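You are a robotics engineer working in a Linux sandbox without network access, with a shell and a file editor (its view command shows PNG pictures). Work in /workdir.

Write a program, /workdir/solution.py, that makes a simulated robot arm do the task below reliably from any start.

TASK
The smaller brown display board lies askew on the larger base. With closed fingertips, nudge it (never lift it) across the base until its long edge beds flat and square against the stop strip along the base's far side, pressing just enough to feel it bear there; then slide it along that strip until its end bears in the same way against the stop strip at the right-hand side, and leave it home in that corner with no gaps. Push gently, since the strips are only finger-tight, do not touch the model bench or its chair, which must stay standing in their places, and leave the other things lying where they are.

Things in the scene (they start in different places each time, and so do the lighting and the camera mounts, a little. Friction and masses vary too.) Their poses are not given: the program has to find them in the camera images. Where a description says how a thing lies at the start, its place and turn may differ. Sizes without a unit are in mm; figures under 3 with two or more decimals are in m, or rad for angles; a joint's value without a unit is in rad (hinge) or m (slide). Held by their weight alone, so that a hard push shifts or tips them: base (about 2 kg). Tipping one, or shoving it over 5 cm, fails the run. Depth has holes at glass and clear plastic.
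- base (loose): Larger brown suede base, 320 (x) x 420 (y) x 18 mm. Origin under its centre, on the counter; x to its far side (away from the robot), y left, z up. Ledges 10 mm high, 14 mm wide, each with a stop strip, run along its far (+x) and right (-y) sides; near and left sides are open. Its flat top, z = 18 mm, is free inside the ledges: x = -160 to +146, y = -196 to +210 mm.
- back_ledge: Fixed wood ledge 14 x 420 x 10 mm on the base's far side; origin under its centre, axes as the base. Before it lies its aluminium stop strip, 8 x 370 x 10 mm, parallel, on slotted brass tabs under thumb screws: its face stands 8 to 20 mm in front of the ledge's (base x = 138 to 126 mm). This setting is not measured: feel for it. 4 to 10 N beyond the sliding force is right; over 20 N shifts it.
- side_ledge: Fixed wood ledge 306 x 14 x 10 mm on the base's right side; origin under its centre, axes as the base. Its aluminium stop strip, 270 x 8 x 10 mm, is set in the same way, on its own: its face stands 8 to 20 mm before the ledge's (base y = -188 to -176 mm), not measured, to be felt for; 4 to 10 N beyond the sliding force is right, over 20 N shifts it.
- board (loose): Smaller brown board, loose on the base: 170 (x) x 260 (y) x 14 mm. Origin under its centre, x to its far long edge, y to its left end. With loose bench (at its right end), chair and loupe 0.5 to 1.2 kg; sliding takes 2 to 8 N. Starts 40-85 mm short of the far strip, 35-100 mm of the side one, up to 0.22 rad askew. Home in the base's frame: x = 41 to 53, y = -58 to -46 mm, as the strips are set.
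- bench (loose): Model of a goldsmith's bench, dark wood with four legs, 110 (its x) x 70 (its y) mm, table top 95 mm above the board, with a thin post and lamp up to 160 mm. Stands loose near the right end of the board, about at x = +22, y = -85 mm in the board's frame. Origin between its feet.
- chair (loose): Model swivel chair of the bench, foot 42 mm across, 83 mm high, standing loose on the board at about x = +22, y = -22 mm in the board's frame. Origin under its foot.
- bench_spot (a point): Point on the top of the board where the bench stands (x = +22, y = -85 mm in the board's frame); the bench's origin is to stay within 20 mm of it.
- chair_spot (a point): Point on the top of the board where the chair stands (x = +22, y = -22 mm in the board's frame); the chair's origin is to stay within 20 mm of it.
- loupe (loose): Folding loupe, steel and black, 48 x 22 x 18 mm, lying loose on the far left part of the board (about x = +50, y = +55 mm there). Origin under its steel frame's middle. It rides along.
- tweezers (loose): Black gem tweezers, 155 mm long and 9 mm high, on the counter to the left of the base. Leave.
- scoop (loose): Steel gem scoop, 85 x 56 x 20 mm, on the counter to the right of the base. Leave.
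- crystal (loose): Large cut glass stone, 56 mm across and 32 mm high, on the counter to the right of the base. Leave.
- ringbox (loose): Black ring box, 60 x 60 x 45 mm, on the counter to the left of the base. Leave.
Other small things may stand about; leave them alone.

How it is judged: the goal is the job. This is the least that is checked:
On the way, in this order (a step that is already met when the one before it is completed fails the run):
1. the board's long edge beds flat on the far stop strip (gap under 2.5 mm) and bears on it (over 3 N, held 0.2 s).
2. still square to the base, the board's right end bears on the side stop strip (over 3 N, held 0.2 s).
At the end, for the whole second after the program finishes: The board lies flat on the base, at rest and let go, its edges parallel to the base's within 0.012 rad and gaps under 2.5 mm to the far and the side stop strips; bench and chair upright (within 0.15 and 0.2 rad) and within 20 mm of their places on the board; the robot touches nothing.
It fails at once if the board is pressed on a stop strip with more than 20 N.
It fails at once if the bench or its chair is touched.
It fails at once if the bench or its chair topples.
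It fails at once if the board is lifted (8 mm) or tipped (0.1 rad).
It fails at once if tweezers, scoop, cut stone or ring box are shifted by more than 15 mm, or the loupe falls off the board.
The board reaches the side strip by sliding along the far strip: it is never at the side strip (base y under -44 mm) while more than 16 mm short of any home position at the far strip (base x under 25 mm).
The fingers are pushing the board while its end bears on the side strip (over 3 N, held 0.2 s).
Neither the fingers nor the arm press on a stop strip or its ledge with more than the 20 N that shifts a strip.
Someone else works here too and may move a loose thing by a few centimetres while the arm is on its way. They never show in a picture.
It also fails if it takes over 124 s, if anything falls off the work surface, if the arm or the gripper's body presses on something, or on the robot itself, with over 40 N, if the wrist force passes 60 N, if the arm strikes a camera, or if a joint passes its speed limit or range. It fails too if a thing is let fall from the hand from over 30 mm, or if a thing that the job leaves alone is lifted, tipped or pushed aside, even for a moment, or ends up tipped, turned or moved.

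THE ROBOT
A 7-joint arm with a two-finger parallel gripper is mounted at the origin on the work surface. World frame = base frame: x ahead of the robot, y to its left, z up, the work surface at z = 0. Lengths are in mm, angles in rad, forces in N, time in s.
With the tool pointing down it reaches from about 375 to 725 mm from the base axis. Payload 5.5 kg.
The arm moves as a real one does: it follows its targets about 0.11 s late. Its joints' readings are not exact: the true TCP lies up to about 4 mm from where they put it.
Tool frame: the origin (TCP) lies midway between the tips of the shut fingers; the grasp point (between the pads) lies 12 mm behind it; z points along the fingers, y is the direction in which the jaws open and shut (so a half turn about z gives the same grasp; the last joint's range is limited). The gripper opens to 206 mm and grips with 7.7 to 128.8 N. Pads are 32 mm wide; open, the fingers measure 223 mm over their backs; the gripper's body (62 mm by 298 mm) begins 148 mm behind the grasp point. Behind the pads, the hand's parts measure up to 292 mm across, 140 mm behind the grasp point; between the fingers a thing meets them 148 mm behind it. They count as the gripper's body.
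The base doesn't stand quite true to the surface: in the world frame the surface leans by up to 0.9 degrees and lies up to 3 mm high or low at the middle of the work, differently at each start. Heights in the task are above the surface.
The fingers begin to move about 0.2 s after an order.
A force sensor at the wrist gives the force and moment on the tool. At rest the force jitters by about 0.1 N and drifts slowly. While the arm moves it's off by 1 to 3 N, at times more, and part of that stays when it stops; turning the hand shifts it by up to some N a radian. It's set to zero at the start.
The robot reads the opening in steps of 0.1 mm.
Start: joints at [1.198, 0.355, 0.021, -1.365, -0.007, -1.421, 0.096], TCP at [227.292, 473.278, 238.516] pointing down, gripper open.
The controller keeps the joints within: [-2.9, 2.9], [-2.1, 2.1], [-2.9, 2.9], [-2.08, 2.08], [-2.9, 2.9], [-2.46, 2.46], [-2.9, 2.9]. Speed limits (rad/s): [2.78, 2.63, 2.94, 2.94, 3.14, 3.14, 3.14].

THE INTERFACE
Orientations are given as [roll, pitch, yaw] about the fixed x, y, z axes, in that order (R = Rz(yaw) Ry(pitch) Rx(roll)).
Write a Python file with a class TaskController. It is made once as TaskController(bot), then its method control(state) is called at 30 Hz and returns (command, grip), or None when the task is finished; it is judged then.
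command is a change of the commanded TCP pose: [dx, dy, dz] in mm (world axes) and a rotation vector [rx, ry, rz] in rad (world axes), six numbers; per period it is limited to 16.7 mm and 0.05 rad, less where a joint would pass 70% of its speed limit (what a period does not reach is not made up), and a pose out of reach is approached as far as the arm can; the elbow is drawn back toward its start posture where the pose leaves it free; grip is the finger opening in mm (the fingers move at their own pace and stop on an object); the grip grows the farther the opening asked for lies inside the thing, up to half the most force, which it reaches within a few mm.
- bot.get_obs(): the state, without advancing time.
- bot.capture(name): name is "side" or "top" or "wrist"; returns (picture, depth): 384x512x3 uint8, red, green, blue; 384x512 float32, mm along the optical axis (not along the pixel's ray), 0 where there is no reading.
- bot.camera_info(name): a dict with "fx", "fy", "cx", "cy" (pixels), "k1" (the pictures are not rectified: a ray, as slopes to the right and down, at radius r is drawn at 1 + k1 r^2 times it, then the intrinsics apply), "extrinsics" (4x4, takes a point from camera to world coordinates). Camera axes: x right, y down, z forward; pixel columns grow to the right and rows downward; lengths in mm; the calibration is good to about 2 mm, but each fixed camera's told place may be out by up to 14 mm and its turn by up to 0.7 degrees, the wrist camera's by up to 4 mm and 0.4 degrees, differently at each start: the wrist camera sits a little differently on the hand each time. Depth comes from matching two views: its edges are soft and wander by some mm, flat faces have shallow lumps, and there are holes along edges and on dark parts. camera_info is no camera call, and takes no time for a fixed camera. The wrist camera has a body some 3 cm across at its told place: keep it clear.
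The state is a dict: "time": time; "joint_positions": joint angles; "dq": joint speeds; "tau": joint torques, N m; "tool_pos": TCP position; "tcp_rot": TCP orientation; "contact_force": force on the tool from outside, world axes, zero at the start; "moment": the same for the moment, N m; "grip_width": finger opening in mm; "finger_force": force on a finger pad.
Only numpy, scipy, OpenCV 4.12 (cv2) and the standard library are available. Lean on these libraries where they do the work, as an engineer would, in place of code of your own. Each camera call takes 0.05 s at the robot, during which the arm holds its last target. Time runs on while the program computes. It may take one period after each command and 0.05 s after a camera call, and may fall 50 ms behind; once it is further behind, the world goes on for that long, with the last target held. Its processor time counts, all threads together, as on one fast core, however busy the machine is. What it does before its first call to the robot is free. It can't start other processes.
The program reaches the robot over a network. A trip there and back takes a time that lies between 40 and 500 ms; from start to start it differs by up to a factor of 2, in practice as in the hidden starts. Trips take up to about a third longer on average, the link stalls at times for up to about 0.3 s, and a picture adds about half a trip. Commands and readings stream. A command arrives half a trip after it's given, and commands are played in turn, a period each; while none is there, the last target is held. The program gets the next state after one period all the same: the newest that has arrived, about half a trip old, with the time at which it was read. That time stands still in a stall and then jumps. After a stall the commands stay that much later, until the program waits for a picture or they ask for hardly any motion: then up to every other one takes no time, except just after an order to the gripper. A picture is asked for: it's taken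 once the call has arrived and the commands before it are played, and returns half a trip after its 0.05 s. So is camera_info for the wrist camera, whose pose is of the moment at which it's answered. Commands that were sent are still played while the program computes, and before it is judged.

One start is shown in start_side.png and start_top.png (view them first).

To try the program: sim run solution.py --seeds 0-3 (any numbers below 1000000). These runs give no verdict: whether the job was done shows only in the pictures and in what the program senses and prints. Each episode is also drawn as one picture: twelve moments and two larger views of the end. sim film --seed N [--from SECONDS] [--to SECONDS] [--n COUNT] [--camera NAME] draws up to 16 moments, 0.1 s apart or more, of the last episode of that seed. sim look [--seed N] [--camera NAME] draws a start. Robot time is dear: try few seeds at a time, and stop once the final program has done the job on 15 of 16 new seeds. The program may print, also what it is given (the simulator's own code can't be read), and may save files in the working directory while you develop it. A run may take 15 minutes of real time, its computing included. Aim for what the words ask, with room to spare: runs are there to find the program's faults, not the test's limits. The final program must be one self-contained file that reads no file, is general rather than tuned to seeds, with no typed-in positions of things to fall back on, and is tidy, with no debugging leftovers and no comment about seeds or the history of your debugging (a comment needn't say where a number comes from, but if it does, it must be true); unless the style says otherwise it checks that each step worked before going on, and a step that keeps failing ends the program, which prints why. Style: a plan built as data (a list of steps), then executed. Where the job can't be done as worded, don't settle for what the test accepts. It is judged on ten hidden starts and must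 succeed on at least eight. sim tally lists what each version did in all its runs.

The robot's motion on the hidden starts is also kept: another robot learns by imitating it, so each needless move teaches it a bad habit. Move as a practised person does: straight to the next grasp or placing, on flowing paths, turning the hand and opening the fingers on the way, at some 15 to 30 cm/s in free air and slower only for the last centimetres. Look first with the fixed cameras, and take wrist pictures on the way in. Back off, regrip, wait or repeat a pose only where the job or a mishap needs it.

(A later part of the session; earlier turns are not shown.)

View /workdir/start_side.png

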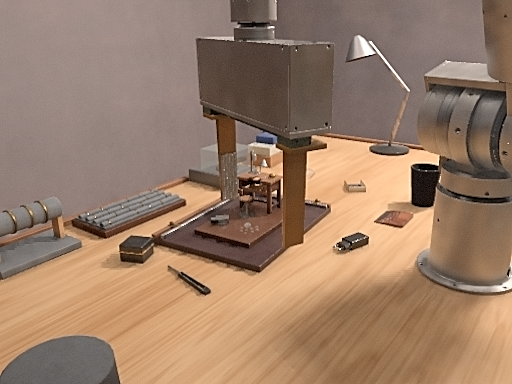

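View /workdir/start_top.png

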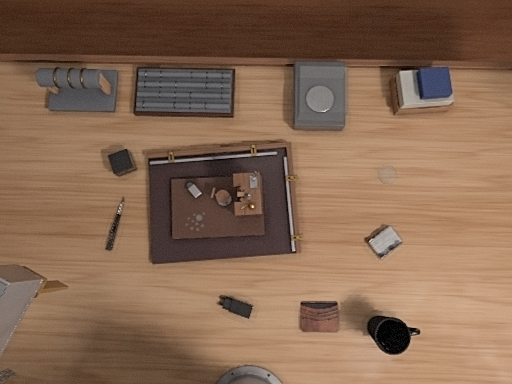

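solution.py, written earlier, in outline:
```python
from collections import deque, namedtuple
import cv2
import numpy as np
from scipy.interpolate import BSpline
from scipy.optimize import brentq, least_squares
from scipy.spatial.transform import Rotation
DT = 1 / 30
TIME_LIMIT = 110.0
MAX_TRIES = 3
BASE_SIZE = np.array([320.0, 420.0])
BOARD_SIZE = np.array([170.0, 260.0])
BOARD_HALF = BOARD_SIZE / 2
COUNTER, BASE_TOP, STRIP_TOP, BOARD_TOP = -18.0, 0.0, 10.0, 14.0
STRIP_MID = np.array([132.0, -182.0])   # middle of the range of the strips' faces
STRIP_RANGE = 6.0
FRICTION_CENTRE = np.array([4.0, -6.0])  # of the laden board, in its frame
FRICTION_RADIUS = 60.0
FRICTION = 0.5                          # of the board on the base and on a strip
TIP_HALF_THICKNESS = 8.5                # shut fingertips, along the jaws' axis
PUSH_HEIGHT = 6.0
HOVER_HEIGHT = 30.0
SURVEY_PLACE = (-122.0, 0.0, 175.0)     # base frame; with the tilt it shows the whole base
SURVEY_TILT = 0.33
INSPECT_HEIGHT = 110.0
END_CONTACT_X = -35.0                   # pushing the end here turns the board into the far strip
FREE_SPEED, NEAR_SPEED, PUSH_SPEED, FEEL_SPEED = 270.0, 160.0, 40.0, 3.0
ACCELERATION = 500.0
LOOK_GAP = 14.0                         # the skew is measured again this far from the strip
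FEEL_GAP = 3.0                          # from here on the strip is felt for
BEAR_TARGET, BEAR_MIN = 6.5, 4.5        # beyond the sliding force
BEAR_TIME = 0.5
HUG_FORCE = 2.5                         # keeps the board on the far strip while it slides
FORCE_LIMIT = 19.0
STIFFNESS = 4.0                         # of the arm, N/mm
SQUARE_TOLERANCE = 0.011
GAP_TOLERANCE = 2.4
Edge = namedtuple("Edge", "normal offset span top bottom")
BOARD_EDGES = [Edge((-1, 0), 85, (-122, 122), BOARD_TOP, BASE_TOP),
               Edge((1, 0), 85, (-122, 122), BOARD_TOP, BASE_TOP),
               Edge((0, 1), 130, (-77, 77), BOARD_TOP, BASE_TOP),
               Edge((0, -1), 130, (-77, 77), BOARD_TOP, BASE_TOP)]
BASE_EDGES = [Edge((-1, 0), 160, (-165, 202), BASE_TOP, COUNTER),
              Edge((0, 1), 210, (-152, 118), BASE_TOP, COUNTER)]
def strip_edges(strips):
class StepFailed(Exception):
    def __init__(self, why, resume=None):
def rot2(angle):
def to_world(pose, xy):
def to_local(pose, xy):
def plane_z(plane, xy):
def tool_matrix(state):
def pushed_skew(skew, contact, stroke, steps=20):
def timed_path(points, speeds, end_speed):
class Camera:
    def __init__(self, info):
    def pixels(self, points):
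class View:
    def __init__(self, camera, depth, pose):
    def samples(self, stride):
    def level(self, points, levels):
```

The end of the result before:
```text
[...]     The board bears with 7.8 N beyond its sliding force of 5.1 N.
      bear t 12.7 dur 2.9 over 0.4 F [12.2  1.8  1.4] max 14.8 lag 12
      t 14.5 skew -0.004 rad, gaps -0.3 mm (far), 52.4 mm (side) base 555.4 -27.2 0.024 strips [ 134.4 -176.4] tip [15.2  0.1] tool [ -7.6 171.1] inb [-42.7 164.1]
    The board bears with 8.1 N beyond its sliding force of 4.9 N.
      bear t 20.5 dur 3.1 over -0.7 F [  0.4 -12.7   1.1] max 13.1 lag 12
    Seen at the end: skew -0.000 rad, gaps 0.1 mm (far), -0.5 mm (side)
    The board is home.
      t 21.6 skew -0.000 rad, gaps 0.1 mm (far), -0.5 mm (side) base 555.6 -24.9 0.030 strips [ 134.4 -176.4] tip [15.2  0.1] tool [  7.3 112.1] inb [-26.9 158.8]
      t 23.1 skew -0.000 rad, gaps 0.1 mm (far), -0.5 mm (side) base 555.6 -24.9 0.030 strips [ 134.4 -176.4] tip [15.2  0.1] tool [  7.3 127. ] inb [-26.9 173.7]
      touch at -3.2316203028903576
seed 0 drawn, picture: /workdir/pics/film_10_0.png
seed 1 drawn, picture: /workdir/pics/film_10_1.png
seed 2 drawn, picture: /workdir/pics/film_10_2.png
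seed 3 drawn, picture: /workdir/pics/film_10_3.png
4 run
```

```bash
cd /workdir; cat > t.py <<'E'
import pickle,numpy as np,cv2
from solution import *
rows=[]
for f,tz in(('r7193',3.8),('r12827',5.0),('r408',-3.2)):
    log,pics=pickle.load(open('data/%s.pkl'%f,'rb'));print(f,tz)
    for j,(P,H,pose,st) in enumerate(pics):
        T=tool_matrix(st);Q=(P-T[:3,3])@T[:3,:3];x,y,z=Q.transpose(2,0,1)
        face=(abs(x-14)<4)&(abs(y)<8)&(z>-40)&(z<12)
        hand=z<25
        car=(z<-100)&(z>-170)
        rowsy=[(np.nanmin(y[r][car[r]]),np.nanmax(y[r][car[r]]),np.nanmedian(z[r][car[r]]),np.median(x[r][car[r]]),car[r].sum()) for r in (270,276) if car[r].any()]
        c=np.nonzero(face)[1].mean().round().astype(int)
        print('  ',np.percentile(z[face],[90,97]).round(1),np.round(rowsy,1).tolist(),c, z[198:214,c-2:c+3].mean(1).round(0).astype(int) if j<2 else '')
    P,H,pose,st=pics[0];T=tool_matrix(st);z=((P-T[:3,3])@T[:3,:3])[...,2]
    rows.append(cv2.resize(cv2.applyColorMap(np.clip(np.nan_to_num(z[190:310],nan=-200)+200,0,255).astype(np.uint8),cv2.COLORMAP_TURBO),None,fx=3,fy=3,interpolation=0))
    print(st['joint_positions'])
log,pics,b,o=pickle.load(open('data/e900.pkl','rb'))
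rows.append(cv2.resize(pics[1][1][190:310,:,::-1],None,fx=3,fy=3,interpolation=0))
cv2.imwrite('a.png',np.vstack(rows))
E
python3 t.py
```

View /workdir/a.png

View /workdir/pics/film_10_3.png

```text
r7193 3.8
   [-8.8 -2.2] [[-56.3, 43.9, -151.8, 25.0, 261.0], [-40.8, 49.9, -156.4, 25.0, 274.0]] 252 [                 168                  167                  166
                  166                  165                  163
                  147 -9223372036854775808 -9223372036854775808
 -9223372036854775808 -9223372036854775808 -9223372036854775808
                  -15                  -16                  -18
                  -20]
   [-10.6  -4.5] [[-42.9, 45.2, -152.1, 25.1, 262.0], [-40.7, 44.5, -156.5, 25.0, 273.0]] 252 [                 167                  166                  166
                  166                  165                  164
                  159 -9223372036854775808 -9223372036854775808
 -9223372036854775808 -9223372036854775808 -9223372036854775808
                  -11                  -12                  -16
                  -19]
   [-9.3 -2.2] [[-39.9, 43.4, -152.0, 25.1, 259.0], [-42.3, 43.0, -156.4, 25.0, 270.0]] 252 
   [-6.7  2.7] [[-40.5, 43.8, -152.0, 25.1, 259.0], [-55.4, 44.9, -156.5, 25.0, 276.0]] 252 
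[ 0.9179998   0.11510061 -0.52961966 -1.94150813 -0.17200856 -0.83451268
  0.69669451]
r12827 5.0
   [-4.3 -1.5] [[-47.1, 47.1, -153.0, 25.5, 269.0], [-47.1, 40.8, -157.6, 25.5, 282.0]] 250 [                 163                  162                  162
                  158                  149                  117
                   89                   53 -9223372036854775808
 -9223372036854775808 -9223372036854775808                   -9
                  -12                  -16                  -20
                  -22]
   [-4.5  4.5] [[-44.2, 39.6, -153.0, 25.4, 265.0], [-44.5, 55.5, -157.6, 25.5, 281.0]] 250 [ 27  27  26  26  26  23  18  12   5  -1  -7 -11 -15 -19 -22 -24]
   [-7.4 -3.4] [[-44.2, 58.8, -152.9, 25.4, 267.0], [-54.0, 45.8, -157.7, 25.5, 283.0]] 251 
   [-5.9  4.8] [[-68.0, 42.6, -152.8, 25.4, 268.0], [-45.2, 40.3, -157.5, 25.5, 281.0]] 250 
   [-10.   -0.3] [[-63.5, 50.6, -152.8, 25.4, 267.0], [-45.1, 40.7, -157.5, 25.4, 282.0]] 250 
   [-9.5 -2. ] [[-44.6, 39.7, -152.9, 25.4, 265.0], [-47.7, 41.8, -157.6, 25.5, 283.0]] 250 
   [-6.8  0.9] [[-47.4, 39.8, -152.8, 25.4, 267.0], [-44.7, 43.4, -157.5, 25.4, 281.0]] 250 
   [-10.2  -7. ] [[-53.3, 43.9, -152.9, 25.4, 270.0], [-44.3, 49.2, -157.6, 25.5, 280.0]] 250 
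   [-5.   4.9] [[-66.7, 40.2, -152.8, 25.4, 269.0], [-44.8, 41.1, -157.5, 25.4, 281.0]] 250 
[ 1.08745422  0.00694532 -0.55526991 -2.05439561 -0.22403224 -0.8057373
  0.66466988]
r408 -3.2
   [-10.6  -6.8] [[-40.4, 43.7, -157.6, 27.4, 275.0], [-85.5, 112.5, -162.1, 27.4, 325.0]] 251 [                 170                  169                  168
                  164                  120                   80
 -9223372036854775808 -9223372036854775808 -9223372036854775808
                  -14                  -16                  -20
                  -23                  -25                  -28
                  -31]
   [-4.4  3.2] [[-63.3, 42.2, -157.5, 27.3, 276.0], [-100.3, 89.2, -161.9, 27.4, 341.0]] 251 [ 29  29  29  29  25  20  11   4  -5 -12 -17 -20 -22 -25 -28 -31]
   [-8.7 -6. ] [[-51.0, 51.4, -157.6, 27.4, 280.0], [-100.4, 79.9, -161.8, 27.4, 343.0]] 252 
   [-6.5  4.6] [[-64.3, 42.8, -157.7, 27.4, 277.0], [-79.8, 92.3, -162.0, 27.5, 355.0]] 252 
   [-10.3  -2.2] [[-41.4, 43.2, -157.4, 27.3, 275.0], [-75.3, 85.6, -161.8, 27.3, 312.0]] 252 
   [-6.3  2.2] [[-41.0, 43.3, -157.6, 27.4, 276.0], [-90.2, 99.0, -161.9, 27.3, 339.0]] 251 
[ 0.74271002  0.05063853 -0.69478479 -1.96776342  0.04029299 -0.80446387
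 -0.00975095]
/workdir/t.py:13: RuntimeWarning: invalid value encountered in cast
  print('  ',np.percentile(z[face],[90,97]).round(1),np.round(rowsy,1).tolist(),c, z[198:214,c-2:c+3].mean(1).round(0).astype(int) if j<2 else '')
```

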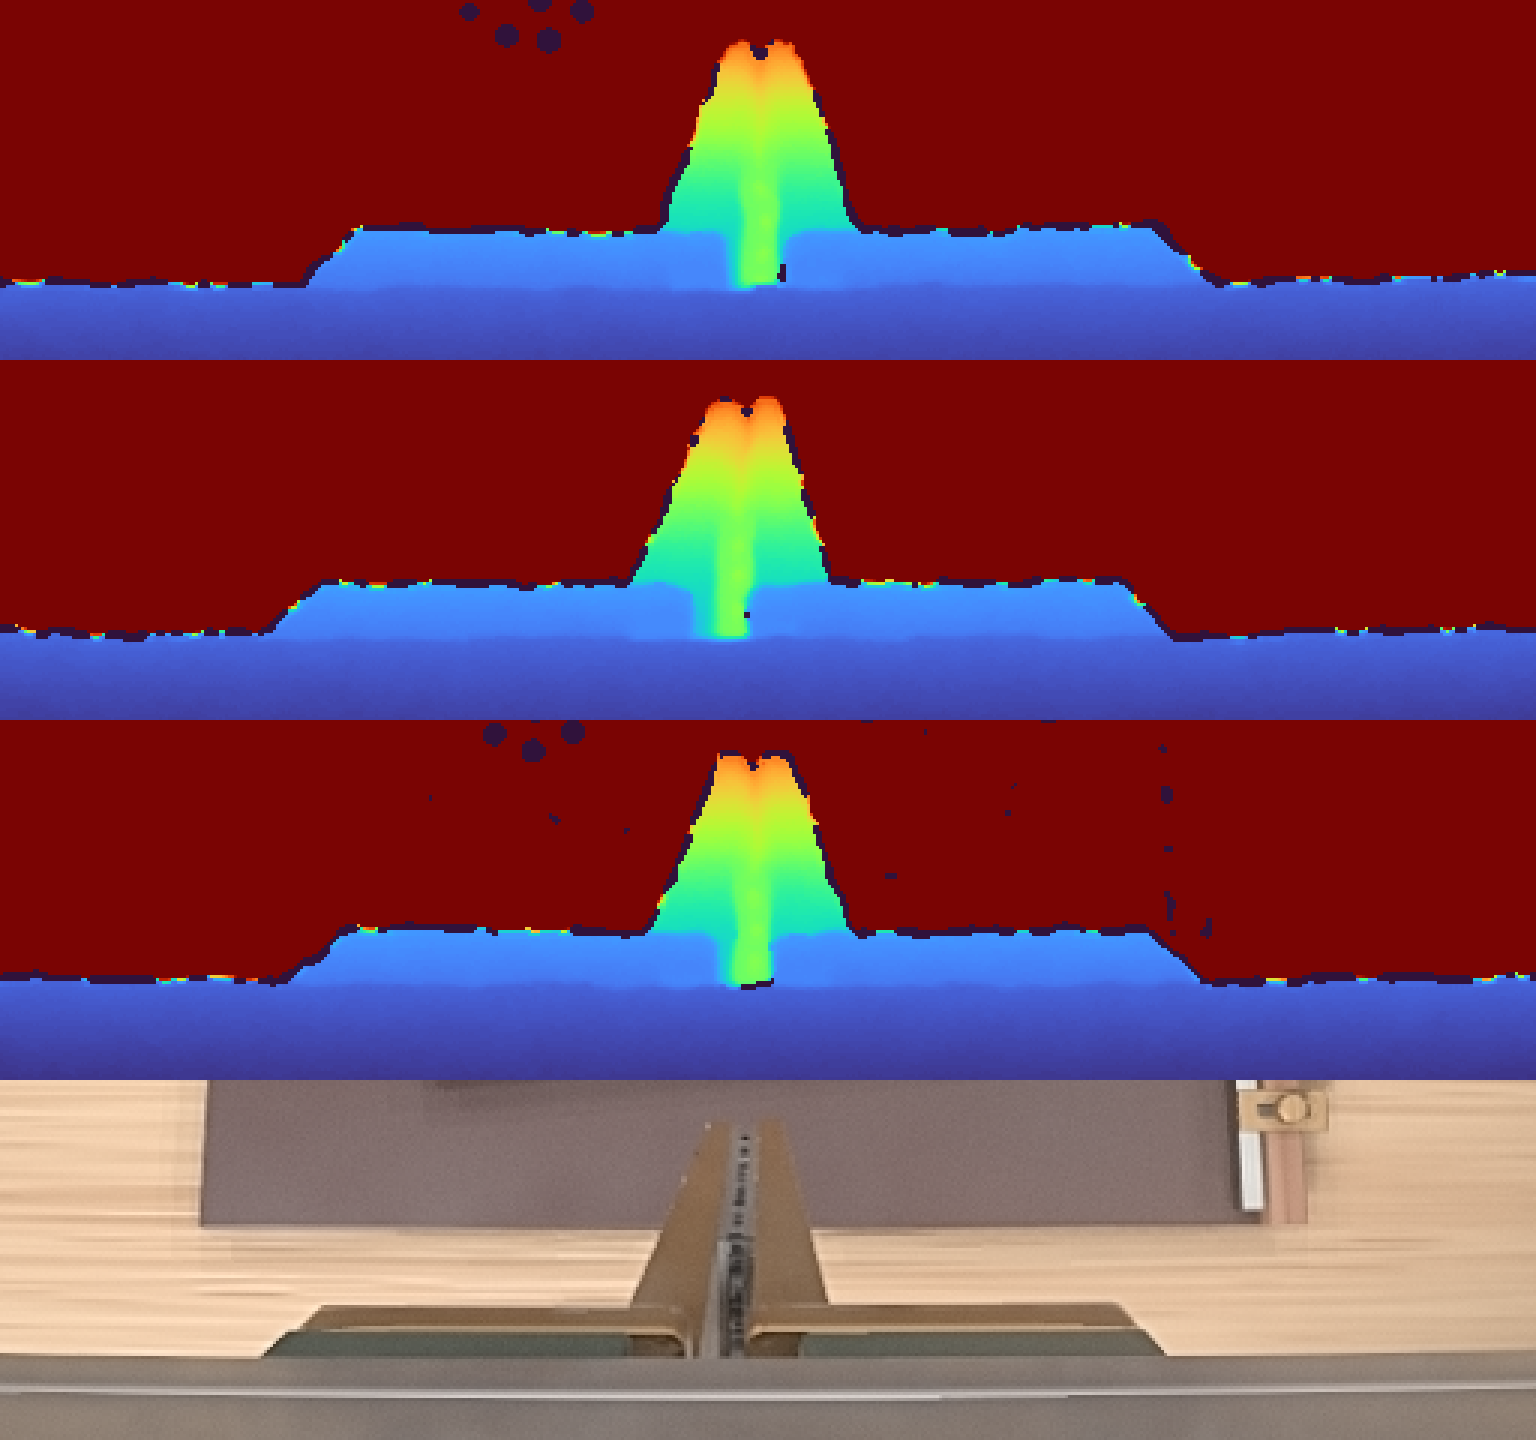

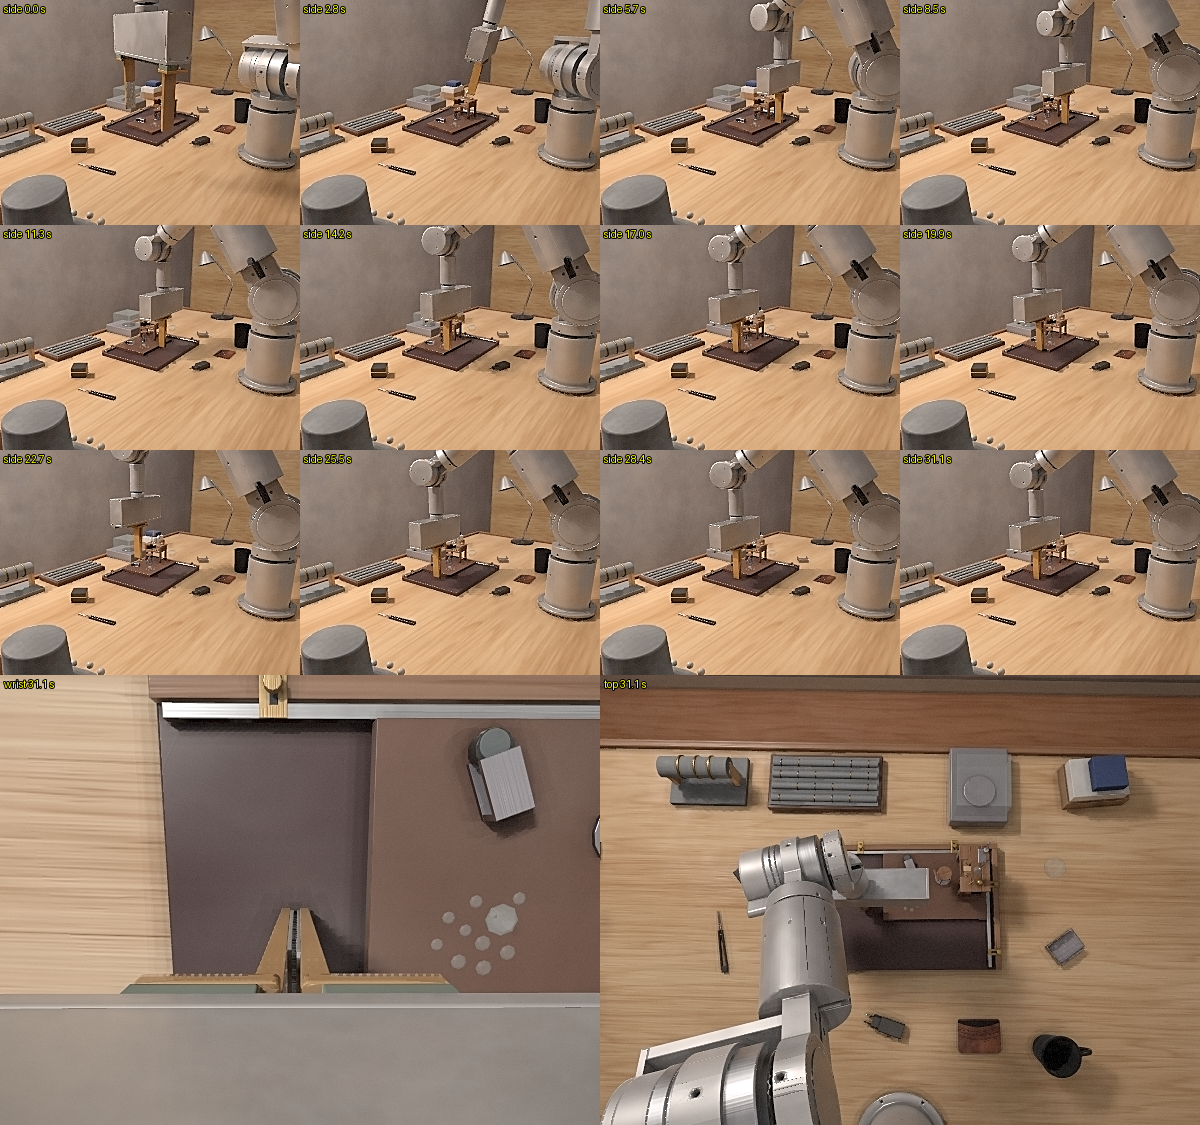

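```bash
cd /workdir; cat > t.py <<'E'
import pickle,numpy as np,cv2,sys
from solution import *
for f,tz in(('r7193',3.8),('r12827',5.0),('r408',-3.2)):
    log,pics=pickle.load(open('data/%s.pkl'%f,'rb'));print(f,tz)
    for l in log[-60::4]+log[-1:]: print('  %.2f'%l[0],l[1].round(1),l[2].round(2),l[3].round(1))
    for j,(P,H,pose,st) in enumerate(pics):
        T=tool_matrix(st);Q=(P-T[:3,3])@T[:3,:3];x,y,z=Q.transpose(2,0,1)
        car=(abs(z+155)<20)&(abs(abs(y)-25)<10)&(abs(x-26)<6)
        cols=np.nonzero(car.sum(0)>8)[0]; first=car[:,cols].argmax(0)
        print('   edge z',np.median(z[first+3,cols]).round(2),np.mean(z[first+3,cols]).round(2),np.median(x[first+3,cols]).round(2))
log,pics=pickle.load(open('data/r12827.pkl','rb'))
for l in log[::4]:
    if 4.5<l[0]<18: print('  %.2f'%l[0],l[1].round(1),l[2].round(1),l[3].round(1),l[4])
E
python3 t.py
```

```text
r7193 3.8
  8.10 [-122.   15.    7.] [-121.52   14.19    7.74] [-1.3  0.5 -0.6]
  8.23 [-122.    15.     6.8] [-121.51   14.23    7.73] [-0.1 -0.1 -0. ]
  8.37 [-122.    15.     6.4] [-121.52   14.25    7.72] [-0. -0.  0.]
  8.49 [-122.    15.     6.1] [-121.51   14.27    7.73] [-0.1 -0.   0. ]
  8.64 [-122.    15.     5.8] [-121.59   14.48    7.66] [ 0.1  0.3 -0. ]
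  8.77 [-122.    15.     5.5] [-121.3    14.83    7.71] [-0.4 -0.1  0.1]
  8.90 [-122.    15.     5.2] [-121.48   15.37    7.31] [-0.   0.2  0.1]
  9.04 [-122.    15.     4.8] [-121.88   15.79    6.46] [ 0.2  0.  -0.2]
  9.16 [-122.    15.     4.5] [-121.9    15.55    6.03] [-0.  0. -0.]
  9.28 [-122.    15.     4.2] [-121.83   15.34    5.72] [ 0.   0.1 -0. ]
  9.43 [-122.    15.     3.9] [-121.83   15.31    5.35] [-0.   0.  -0.2]
  9.57 [-122.    15.     3.6] [-121.83   15.35    5.01] [-0.1  0.1 -0.1]
  9.71 [-122.    15.     3.2] [-121.83   15.35    4.68] [0.  0.1 0.2]
  9.82 [-122.    15.     2.9] [-121.83   15.36    4.45] [-0.1  0.1  0.1]
  9.96 [-122.    15.     2.6] [-121.82   15.38    4.14] [0.1 0.2 0. ]
  10.07 [-122.    15.     2.4] [-121.8    15.38    3.89] [ 0.2  0.1 -0.9]
   edge z -152.98 -155.09 25.14
   edge z -152.82 -156.29 25.21
   edge z -152.74 -155.2 25.17
   edge z -152.67 -155.35 25.2
r12827 5.0
  24.27 [-122.    13.8    7.9] [-120.6    16.39   26.63] [-0.3  0.1 -1.3]
  24.42 [-122.    13.8    7. ] [-120.72   16.05   19.34] [0.1 0.2 0.4]
  24.56 [-122.    13.8    7. ] [-121.07   14.84   11.98] [ 0.7 -0.   0.7]
  24.68 [-122.    13.8    7. ] [-121.57   14.01    8.47] [ 0.1 -0.2  0.5]
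  24.82 [-122.    13.8    7. ] [-121.69   13.98    7.74] [ 0.1 -0.2  0.1]
  24.96 [-122.    13.8    6.8] [-121.67   14.01    7.75] [-0.2 -0.  -0.1]
  25.08 [-122.    13.8    6.5] [-121.66   14.04    7.74] [-0.2 -0.  -0.1]
  25.23 [-122.    13.8    6.2] [-121.72   13.95    7.62] [ 0.   0.2 -0.1]
  25.34 [-122.    13.8    5.9] [-121.87   13.97    7.25] [-0.  0. -0.]
  25.49 [-122.    13.8    5.6] [-122.04   14.19    6.74] [-0.1  0.1  0.2]
  25.62 [-122.    13.8    5.2] [-122.12   14.44    6.42] [-0.1 -0.   0.1]
  25.75 [-122.    13.8    4.9] [-122.06   14.66    6.14] [-0.2 -0.   0.2]
  25.89 [-122.    13.8    4.6] [-121.94   14.69    5.85] [-0.2 -0.1  0.1]
  26.02 [-122.    13.8    4.3] [-121.92   14.42    5.53] [-0.1  0.1  0. ]
  26.16 [-122.    13.8    4. ] [-121.84   14.      5.28] [-0.1  0.3  0.1]
  26.26 [-122.    13.8    3.7] [-121.81   13.88    5.08] [-0.1 -0.3 -1.5]
   edge z -152.35 -155.36 25.55
   edge z -152.29 -155.39 25.49
   edge z -152.29 -155.42 25.5
   edge z -152.16 -155.27 25.49
   edge z -152.34 -155.62 25.45
   edge z -152.25 -155.7 25.53
   edge z -152.54 -155.69 25.47
   edge z -152.31 -155.51 25.5
   edge z -152.18 -155.43 25.53
r408 -3.2
  27.57 [  7.3 127.    0.2] [  7.46 127.35   1.62] [-0.   0.1  0.3]
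  27.73 [ 7.30e+00  1.27e+02 -1.00e-01] [  7.45 127.35   1.24] [-0.1  0.1  0. ]
  27.87 [  7.3 127.   -0.4] [  7.46 127.35   0.92] [0.  0.1 0.1]
  27.98 [  7.3 127.   -0.8] [  7.45 127.34   0.63] [-0.1  0.2  0.2]
  28.12 [  7.3 127.   -1.1] [  7.46 127.36   0.3 ] [-0.   0.3  0.2]
  28.27 [  7.3 127.   -1.4] [ 7.4500e+00  1.2736e+02 -5.0000e-02] [ 0.2  0.2 -0. ]
  28.39 [  7.3 127.   -1.7] [  7.45 127.36  -0.34] [-0.   0.2 -0.1]
  28.53 [  7.3 127.   -2. ] [  7.46 127.35  -0.68] [-0.   0.   0.1]
  28.66 [  7.3 127.   -2.4] [  7.46 127.35  -0.98] [-0.   0.1  0.1]
  28.79 [  7.3 127.   -2.7] [  7.46 127.35  -1.3 ] [-0.1  0.  -0.1]
  28.93 [  7.3 127.   -3. ] [  7.46 127.35  -1.63] [0.  0.  0.2]
  29.03 [  7.3 127.   -3.3] [  7.47 127.36  -1.91] [-0.1  0.1  0. ]
  29.20 [  7.3 127.   -3.6] [  7.44 127.34  -2.35] [ 0.1 -0.   0.2]
  29.32 [  7.3 127.   -4. ] [  7.45 127.34  -2.63] [-0.  -0.1 -0.1]
  29.46 [  7.3 127.   -4.3] [  7.47 127.35  -2.93] [ 0.  -0.2 -0.2]
  29.57 [  7.3 127.   -4.5] [  7.46 127.35  -3.19] [-0.  -0.3 -1.4]
   edge z -153.67 -155.5 27.56
   edge z -153.53 -154.99 27.57
   edge z -153.4 -154.87 27.59
   edge z -153.51 -154.75 27.56
   edge z -153.42 -155.15 27.55
   edge z -153.7 -155.26 27.58
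  4.53 [-127.8  -23.3   26.9] [-128.6  -23.6   37.9] [0. 0. 0.] 
  5.10 [-126.7  -22.7   24.2] [-128.4  -23.2   27.1] [-0.2 -0.3  0.1] 
  5.23 [-123.9  -21.1   17.7] [-128.5  -22.8   27.3] [-0.2 -0.4 -0. ] 
  5.37 [-119.5  -19.2    9.8] [-128.3  -21.7   27.1] [ 0.  0. -0.] 
  5.50 [-115.3  -18.3    6. ] [-127.1  -19.7   25.9] [ 0.8  0.2 -0.9] 
  5.63 [-110.   -18.3    6. ] [-121.7  -19.2   19.1] [-0.8 -1.1 -0.7] 
  5.77 [-104.8  -17.7    6. ] [-119.9  -19.6    9.1] [ 0.  -0.6  1. ] 
  5.88 [-99.6 -16.6   6. ] [-116.7  -19.2    5.4] [ 0.9 -0.2  1.1] 
  6.03 [-94.5 -15.3   6. ] [-107.   -17.4    6.4] [-0.4 -0.  -0.2] 
  6.17 [-89.4 -14.    6. ] [-101.9  -15.9    6.7] [ 4.6  0.  -2.8] 
  6.29 [-84.2 -12.7   6. ] [-98.6 -15.4   6.4] [ 4.9  0.7 -2.6] 
  6.42 [-79.1 -11.4   6. ] [-93.2 -14.    6.3] [ 3.9 -0.1 -2.4] 
  6.57 [-74.  -10.1   6. ] [-87.7 -12.9   6.4] [ 4.1 -0.1 -0.8] 
  6.70 [-69.4  -8.9   6. ] [-82.9 -11.8   6.4] [ 5.   1.3 -1.9] 
  6.83 [-68.3  -8.6   6. ] [-78.2 -10.8   6.4] [ 4.9  0.2 -1.3] 
  6.97 [-68.2  -8.6   6.1] [-67.2  -8.    6.5] [ 5.2  0.6 -3.2] 
  7.53 [-67.5  -8.4   6.1] [-67.2  -8.    5.8] [ 5.3  0.3 -3.2] 
  7.65 [-65.7  -7.9   6. ] [-67.2  -8.    5.8] [ 5.3  0.3 -3.3] 
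  7.79 [-63.2  -7.2   6. ] [-67.   -8.1   5.6] [ 5.8  0.2 -3.6] 
  7.92 [-60.7  -6.6   6. ] [-66.6  -7.9   5.1] [ 5.1  0.5 -3.2] 
  8.05 [-58.5  -6.    6. ] [-66.4  -7.8   4.6] [ 3.7 -0.3 -1.8] 
  8.19 [-57.4  -5.7   6. ] [-64.3  -7.2   5. ] [ 3.1 -0.6  2.3] 
  8.32 [-57.   -5.7   6. ] [-59.9  -6.    6.5] [ 3.1 -0.4  1.8] bear
  8.46 [-56.6  -5.7   5.9] [-57.1  -5.3   7.3] [ 2.5 -0.2  1.7] bear
  8.57 [-56.2  -5.7   5.9] [-56.7  -5.2   7.1] [ 3.7 -0.5 -2. ] bear
  8.72 [-55.9  -5.7   6. ] [-56.7  -5.2   6.7] [ 5.5 -0.1 -2.9] bear
  8.84 [-55.6  -5.7   6. ] [-56.3  -5.3   6.4] [ 5.1 -0.1 -3.3] bear
  8.98 [-55.2  -5.7   6. ] [-55.9  -5.3   6. ] [ 5.4 -0.3 -3.1] bear
  9.12 [-54.9  -5.7   6. ] [-55.5  -5.3   5.7] [ 5.4 -0.4 -3.3] bear
  9.25 [-54.6  -5.7   6.1] [-55.2  -5.3   5.4] [ 6.8 -0.7 -4.4] bear
  9.39 [-54.4  -5.6   6.1] [-54.9  -5.1   5.1] [ 8.  -1.3 -4.6] bear
  9.52 [-54.2  -5.6   6.2] [-54.7  -5.1   4.8] [ 7.3 -1.2 -4.3] bear
  9.66 [-54.   -5.5   6.3] [-54.7  -5.2   4.6] [ 9.6 -1.  -5.6] bear
  9.78 [-53.8  -5.5   6.3] [-54.3  -4.9   4.7] [ 6.  -1.1  2.6] bear
  9.93 [-54.2  -5.5   6.2] [-54.2  -4.9   4.7] [10.9 -0.6  2.7] bear
  10.06 [-54.3  -5.5   6.2] [-54.2  -4.8   4.7] [11.2 -0.7  1.5] bear
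  10.18 [-54.2  -5.4   6.1] [-54.3  -4.8   4.7] [ 9.9 -0.8  1. ] bear
  10.32 [-53.8  -5.4   6.1] [-54.3  -4.9   4.9] [ 5.  -0.4  3.1] bear
  10.44 [-53.5  -5.4   6. ] [-54.3  -4.9   5.1] [ 3.  -0.6  1.5] bear
  10.58 [-53.1  -5.4   6. ] [-54.3  -5.2   6. ] [ 2.  -0.4  1.2] bear
  10.72 [-52.7  -5.4   6. ] [-54.3  -5.2   6.3] [ 2.9 -0.3  2. ] bear
  10.84 [-52.5  -5.4   6. ] [-54.3  -5.2   6.3] [ 5.9 -0.4 -1. ] bear
  10.99 [-52.6  -5.4   6.1] [-54.2  -5.2   6.2] [12.6 -0.6 -8.7] bear
  11.12 [-52.6  -5.4   6.3] [-54.2  -5.2   6.1] [14.6 -0.7 -9.7] bear
  11.25 [-52.6  -5.4   6.5] [-54.2  -5.2   6. ] [ 15.3  -0.7 -10.3] bear
  11.38 [-52.6  -5.4   6.6] [-54.2  -5.2   6. ] [13.2 -0.5 -5.8] bear
  11.53 [-52.9  -5.4   6.7] [-54.2  -5.2   6.1] [10.4 -0.   1. ] 
  11.64 [-57.7  -2.1   8.3] [-54.2  -5.2   6.1] [9.9 0.2 3.6] 
  11.79 [-62.4  11.1  11.5] [-54.2  -5.2   6.2] [9.8 0.1 3.9] 
  11.90 [-65.1  31.3  15.2] [-54.3  -5.2   6.4] [ 2.9 -0.7  1.8] 
  12.05 [-66.3  52.1  18.6] [-56.2  -3.5   8.9] [-1.2  1.8  0.5] 
  12.19 [-66.6  72.8  21.9] [-60.   11.7  12.7] [-0.6 -0.4 -1.4] 
  12.30 [-66.   93.6  25. ] [-65.1  28.4  14.9] [-0.3  0.2 -0.4] 
  12.44 [-63.1 114.2  28.2] [-67.3  51.7  18.3] [-0.4  0.4  0. ] 
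  12.58 [-56.3 133.9  31.1] [-66.2  74.6  23.5] [-0.7 -0.7  0.1] 
  12.71 [-43.4 150.2  33.6] [-64.8  94.4  28.3] [ 0.7  0.8 -1.8] 
  12.86 [-26.8 158.   34.8] [-61.9 117.6  31.7] [ 0.5 -0.   0.3] 
  12.99 [-16.5 159.3  35. ] [-54.2 137.6  33.6] [-0.5  0.5 -0.3] 
  13.12 [-14.2 159.4  35. ] [-41.  154.   35.9] [ 0.1 -2.5 -1. ] 
  13.26 [-14.3 163.4  34.9] [-14.3 164.1  37.2] [0. 0. 0.] 
  13.81 [-12.6 162.7  32.7] [-14.4 164.3  35.7] [-0.1 -0.1  0.2] 
  13.94 [ -8.3 160.7  27.3] [-14.5 164.2  35.7] [-0.  -0.2  0.2] 
  14.07 [ -2.1 157.7  19.7] [-14.2 163.7  35.7] [-0.1 -0.2 -0. ] 
  14.22 [  3.9 154.2  12.3] [-14.2 161.8  33.2] [ 0.3  0.  -1.2] 
  14.35 [  7.7 151.1   7.4] [-10.5 159.1  26.3] [ 0.7  0.  -0.6] 
  14.47 [  8.9 146.6   6. ] [ -2.8 156.8  18.8] [ 0.7 -1.4  0.4] 
  14.62 [  8.9 141.4   6. ] [  4.2 153.2  11. ] [-0.5 -0.5  0.3] 
  14.74 [  8.9 136.1   6. ] [  7.7 150.3   6.7] [-0.2  0.2  0.1] 
  14.87 [  9.  130.8   6. ] [ 10.5 147.6   6.1] [-0.3 -0.  -1. ] 
  15.02 [  9.1 125.6   6. ] [ 10.  141.9   4.6] [0.1 0.6 0.1] 
  15.15 [  9.1 120.3   6. ] [  8.7 136.3   4.8] [ 0.5 -2.3  1.8] 
  15.27 [  9.3 115.1   6. ] [  8.9 131.9   5.8] [ 0.9 -4.3  1.8] 
  15.40 [  9.4 109.8   5.9] [  9.4 126.8   6.3] [ 0.3 -3.6  1.4] 
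  15.53 [  9.5 104.5   5.9] [  9.4 121.7   6.3] [ 1.  -4.9 -0.1] 
  15.66 [ 9.6 99.3  5.9] [  9.6 116.9   6.3] [ 1.2 -5.3 -0.3] 
  15.82 [ 9.7 94.   5.9] [  9.8 110.2   6.3] [ 0.8 -3.9  1.2] 
  15.94 [ 9.8 88.7  5.9] [  9.9 105.8   6.3] [ 0.2 -4.7 -0.2] 
  16.08 [ 9.9 84.7  5.9] [ 9.9 99.9  6.3] [ 1.2 -4.1 -0.3] 
  16.22 [10.  83.5  5.9] [10.  94.5  6.3] [ 1.4 -4.6 -0.3] bear
  16.34 [10.1 83.1  5.9] [10.1 89.6  6.4] [ 1.1 -5.1 -1.1] bear
  16.48 [10.1 82.7  5.9] [10.1 84.9  6.4] [ 1.1 -4.4 -0.5] bear
  16.62 [10.2 82.4  5.9] [10.2 83.2  6.4] [ 0.9 -4.7 -0.7] bear
  16.75 [10.2 82.   5.9] [10.2 83.1  6.4] [ 2.  -5.6 -1.1] bear
  16.88 [10.2 81.7  5.9] [10.3 82.9  6.3] [ 1.7 -6.5 -3.5] bear
  17.01 [10.2 81.5  5.9] [10.3 82.4  6.4] [ 2.3 -8.9  0.3] bear
  17.15 [10.2 81.8  5.9] [10.3 82.3  6.4] [  3.6 -13.5   0.4] bear
  17.28 [10.2 82.1  5.9] [10.3 82.3  6.4] [  3.5 -15.2   0.7] bear
  17.42 [10.2 82.1  5.9] [10.4 82.   6.4] [  2.5 -12.9   1.6] bear
  17.55 [10.2 82.4  5.9] [10.4 82.1  6.4] [  2.6 -13.4   1.4] 
  17.68 [ 9.9 87.3  9.5] [10.4 82.   6.4] [  2.7 -13.4   1.4] 
  17.82 [ 8.7 93.5 22.6] [10.4 82.   6.4] [  2.7 -13.4   1.5] 
  17.95 [ 6.7 98.4 42.7] [10.4 82.   6.4] [  1.9 -13.5   2.6]
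```

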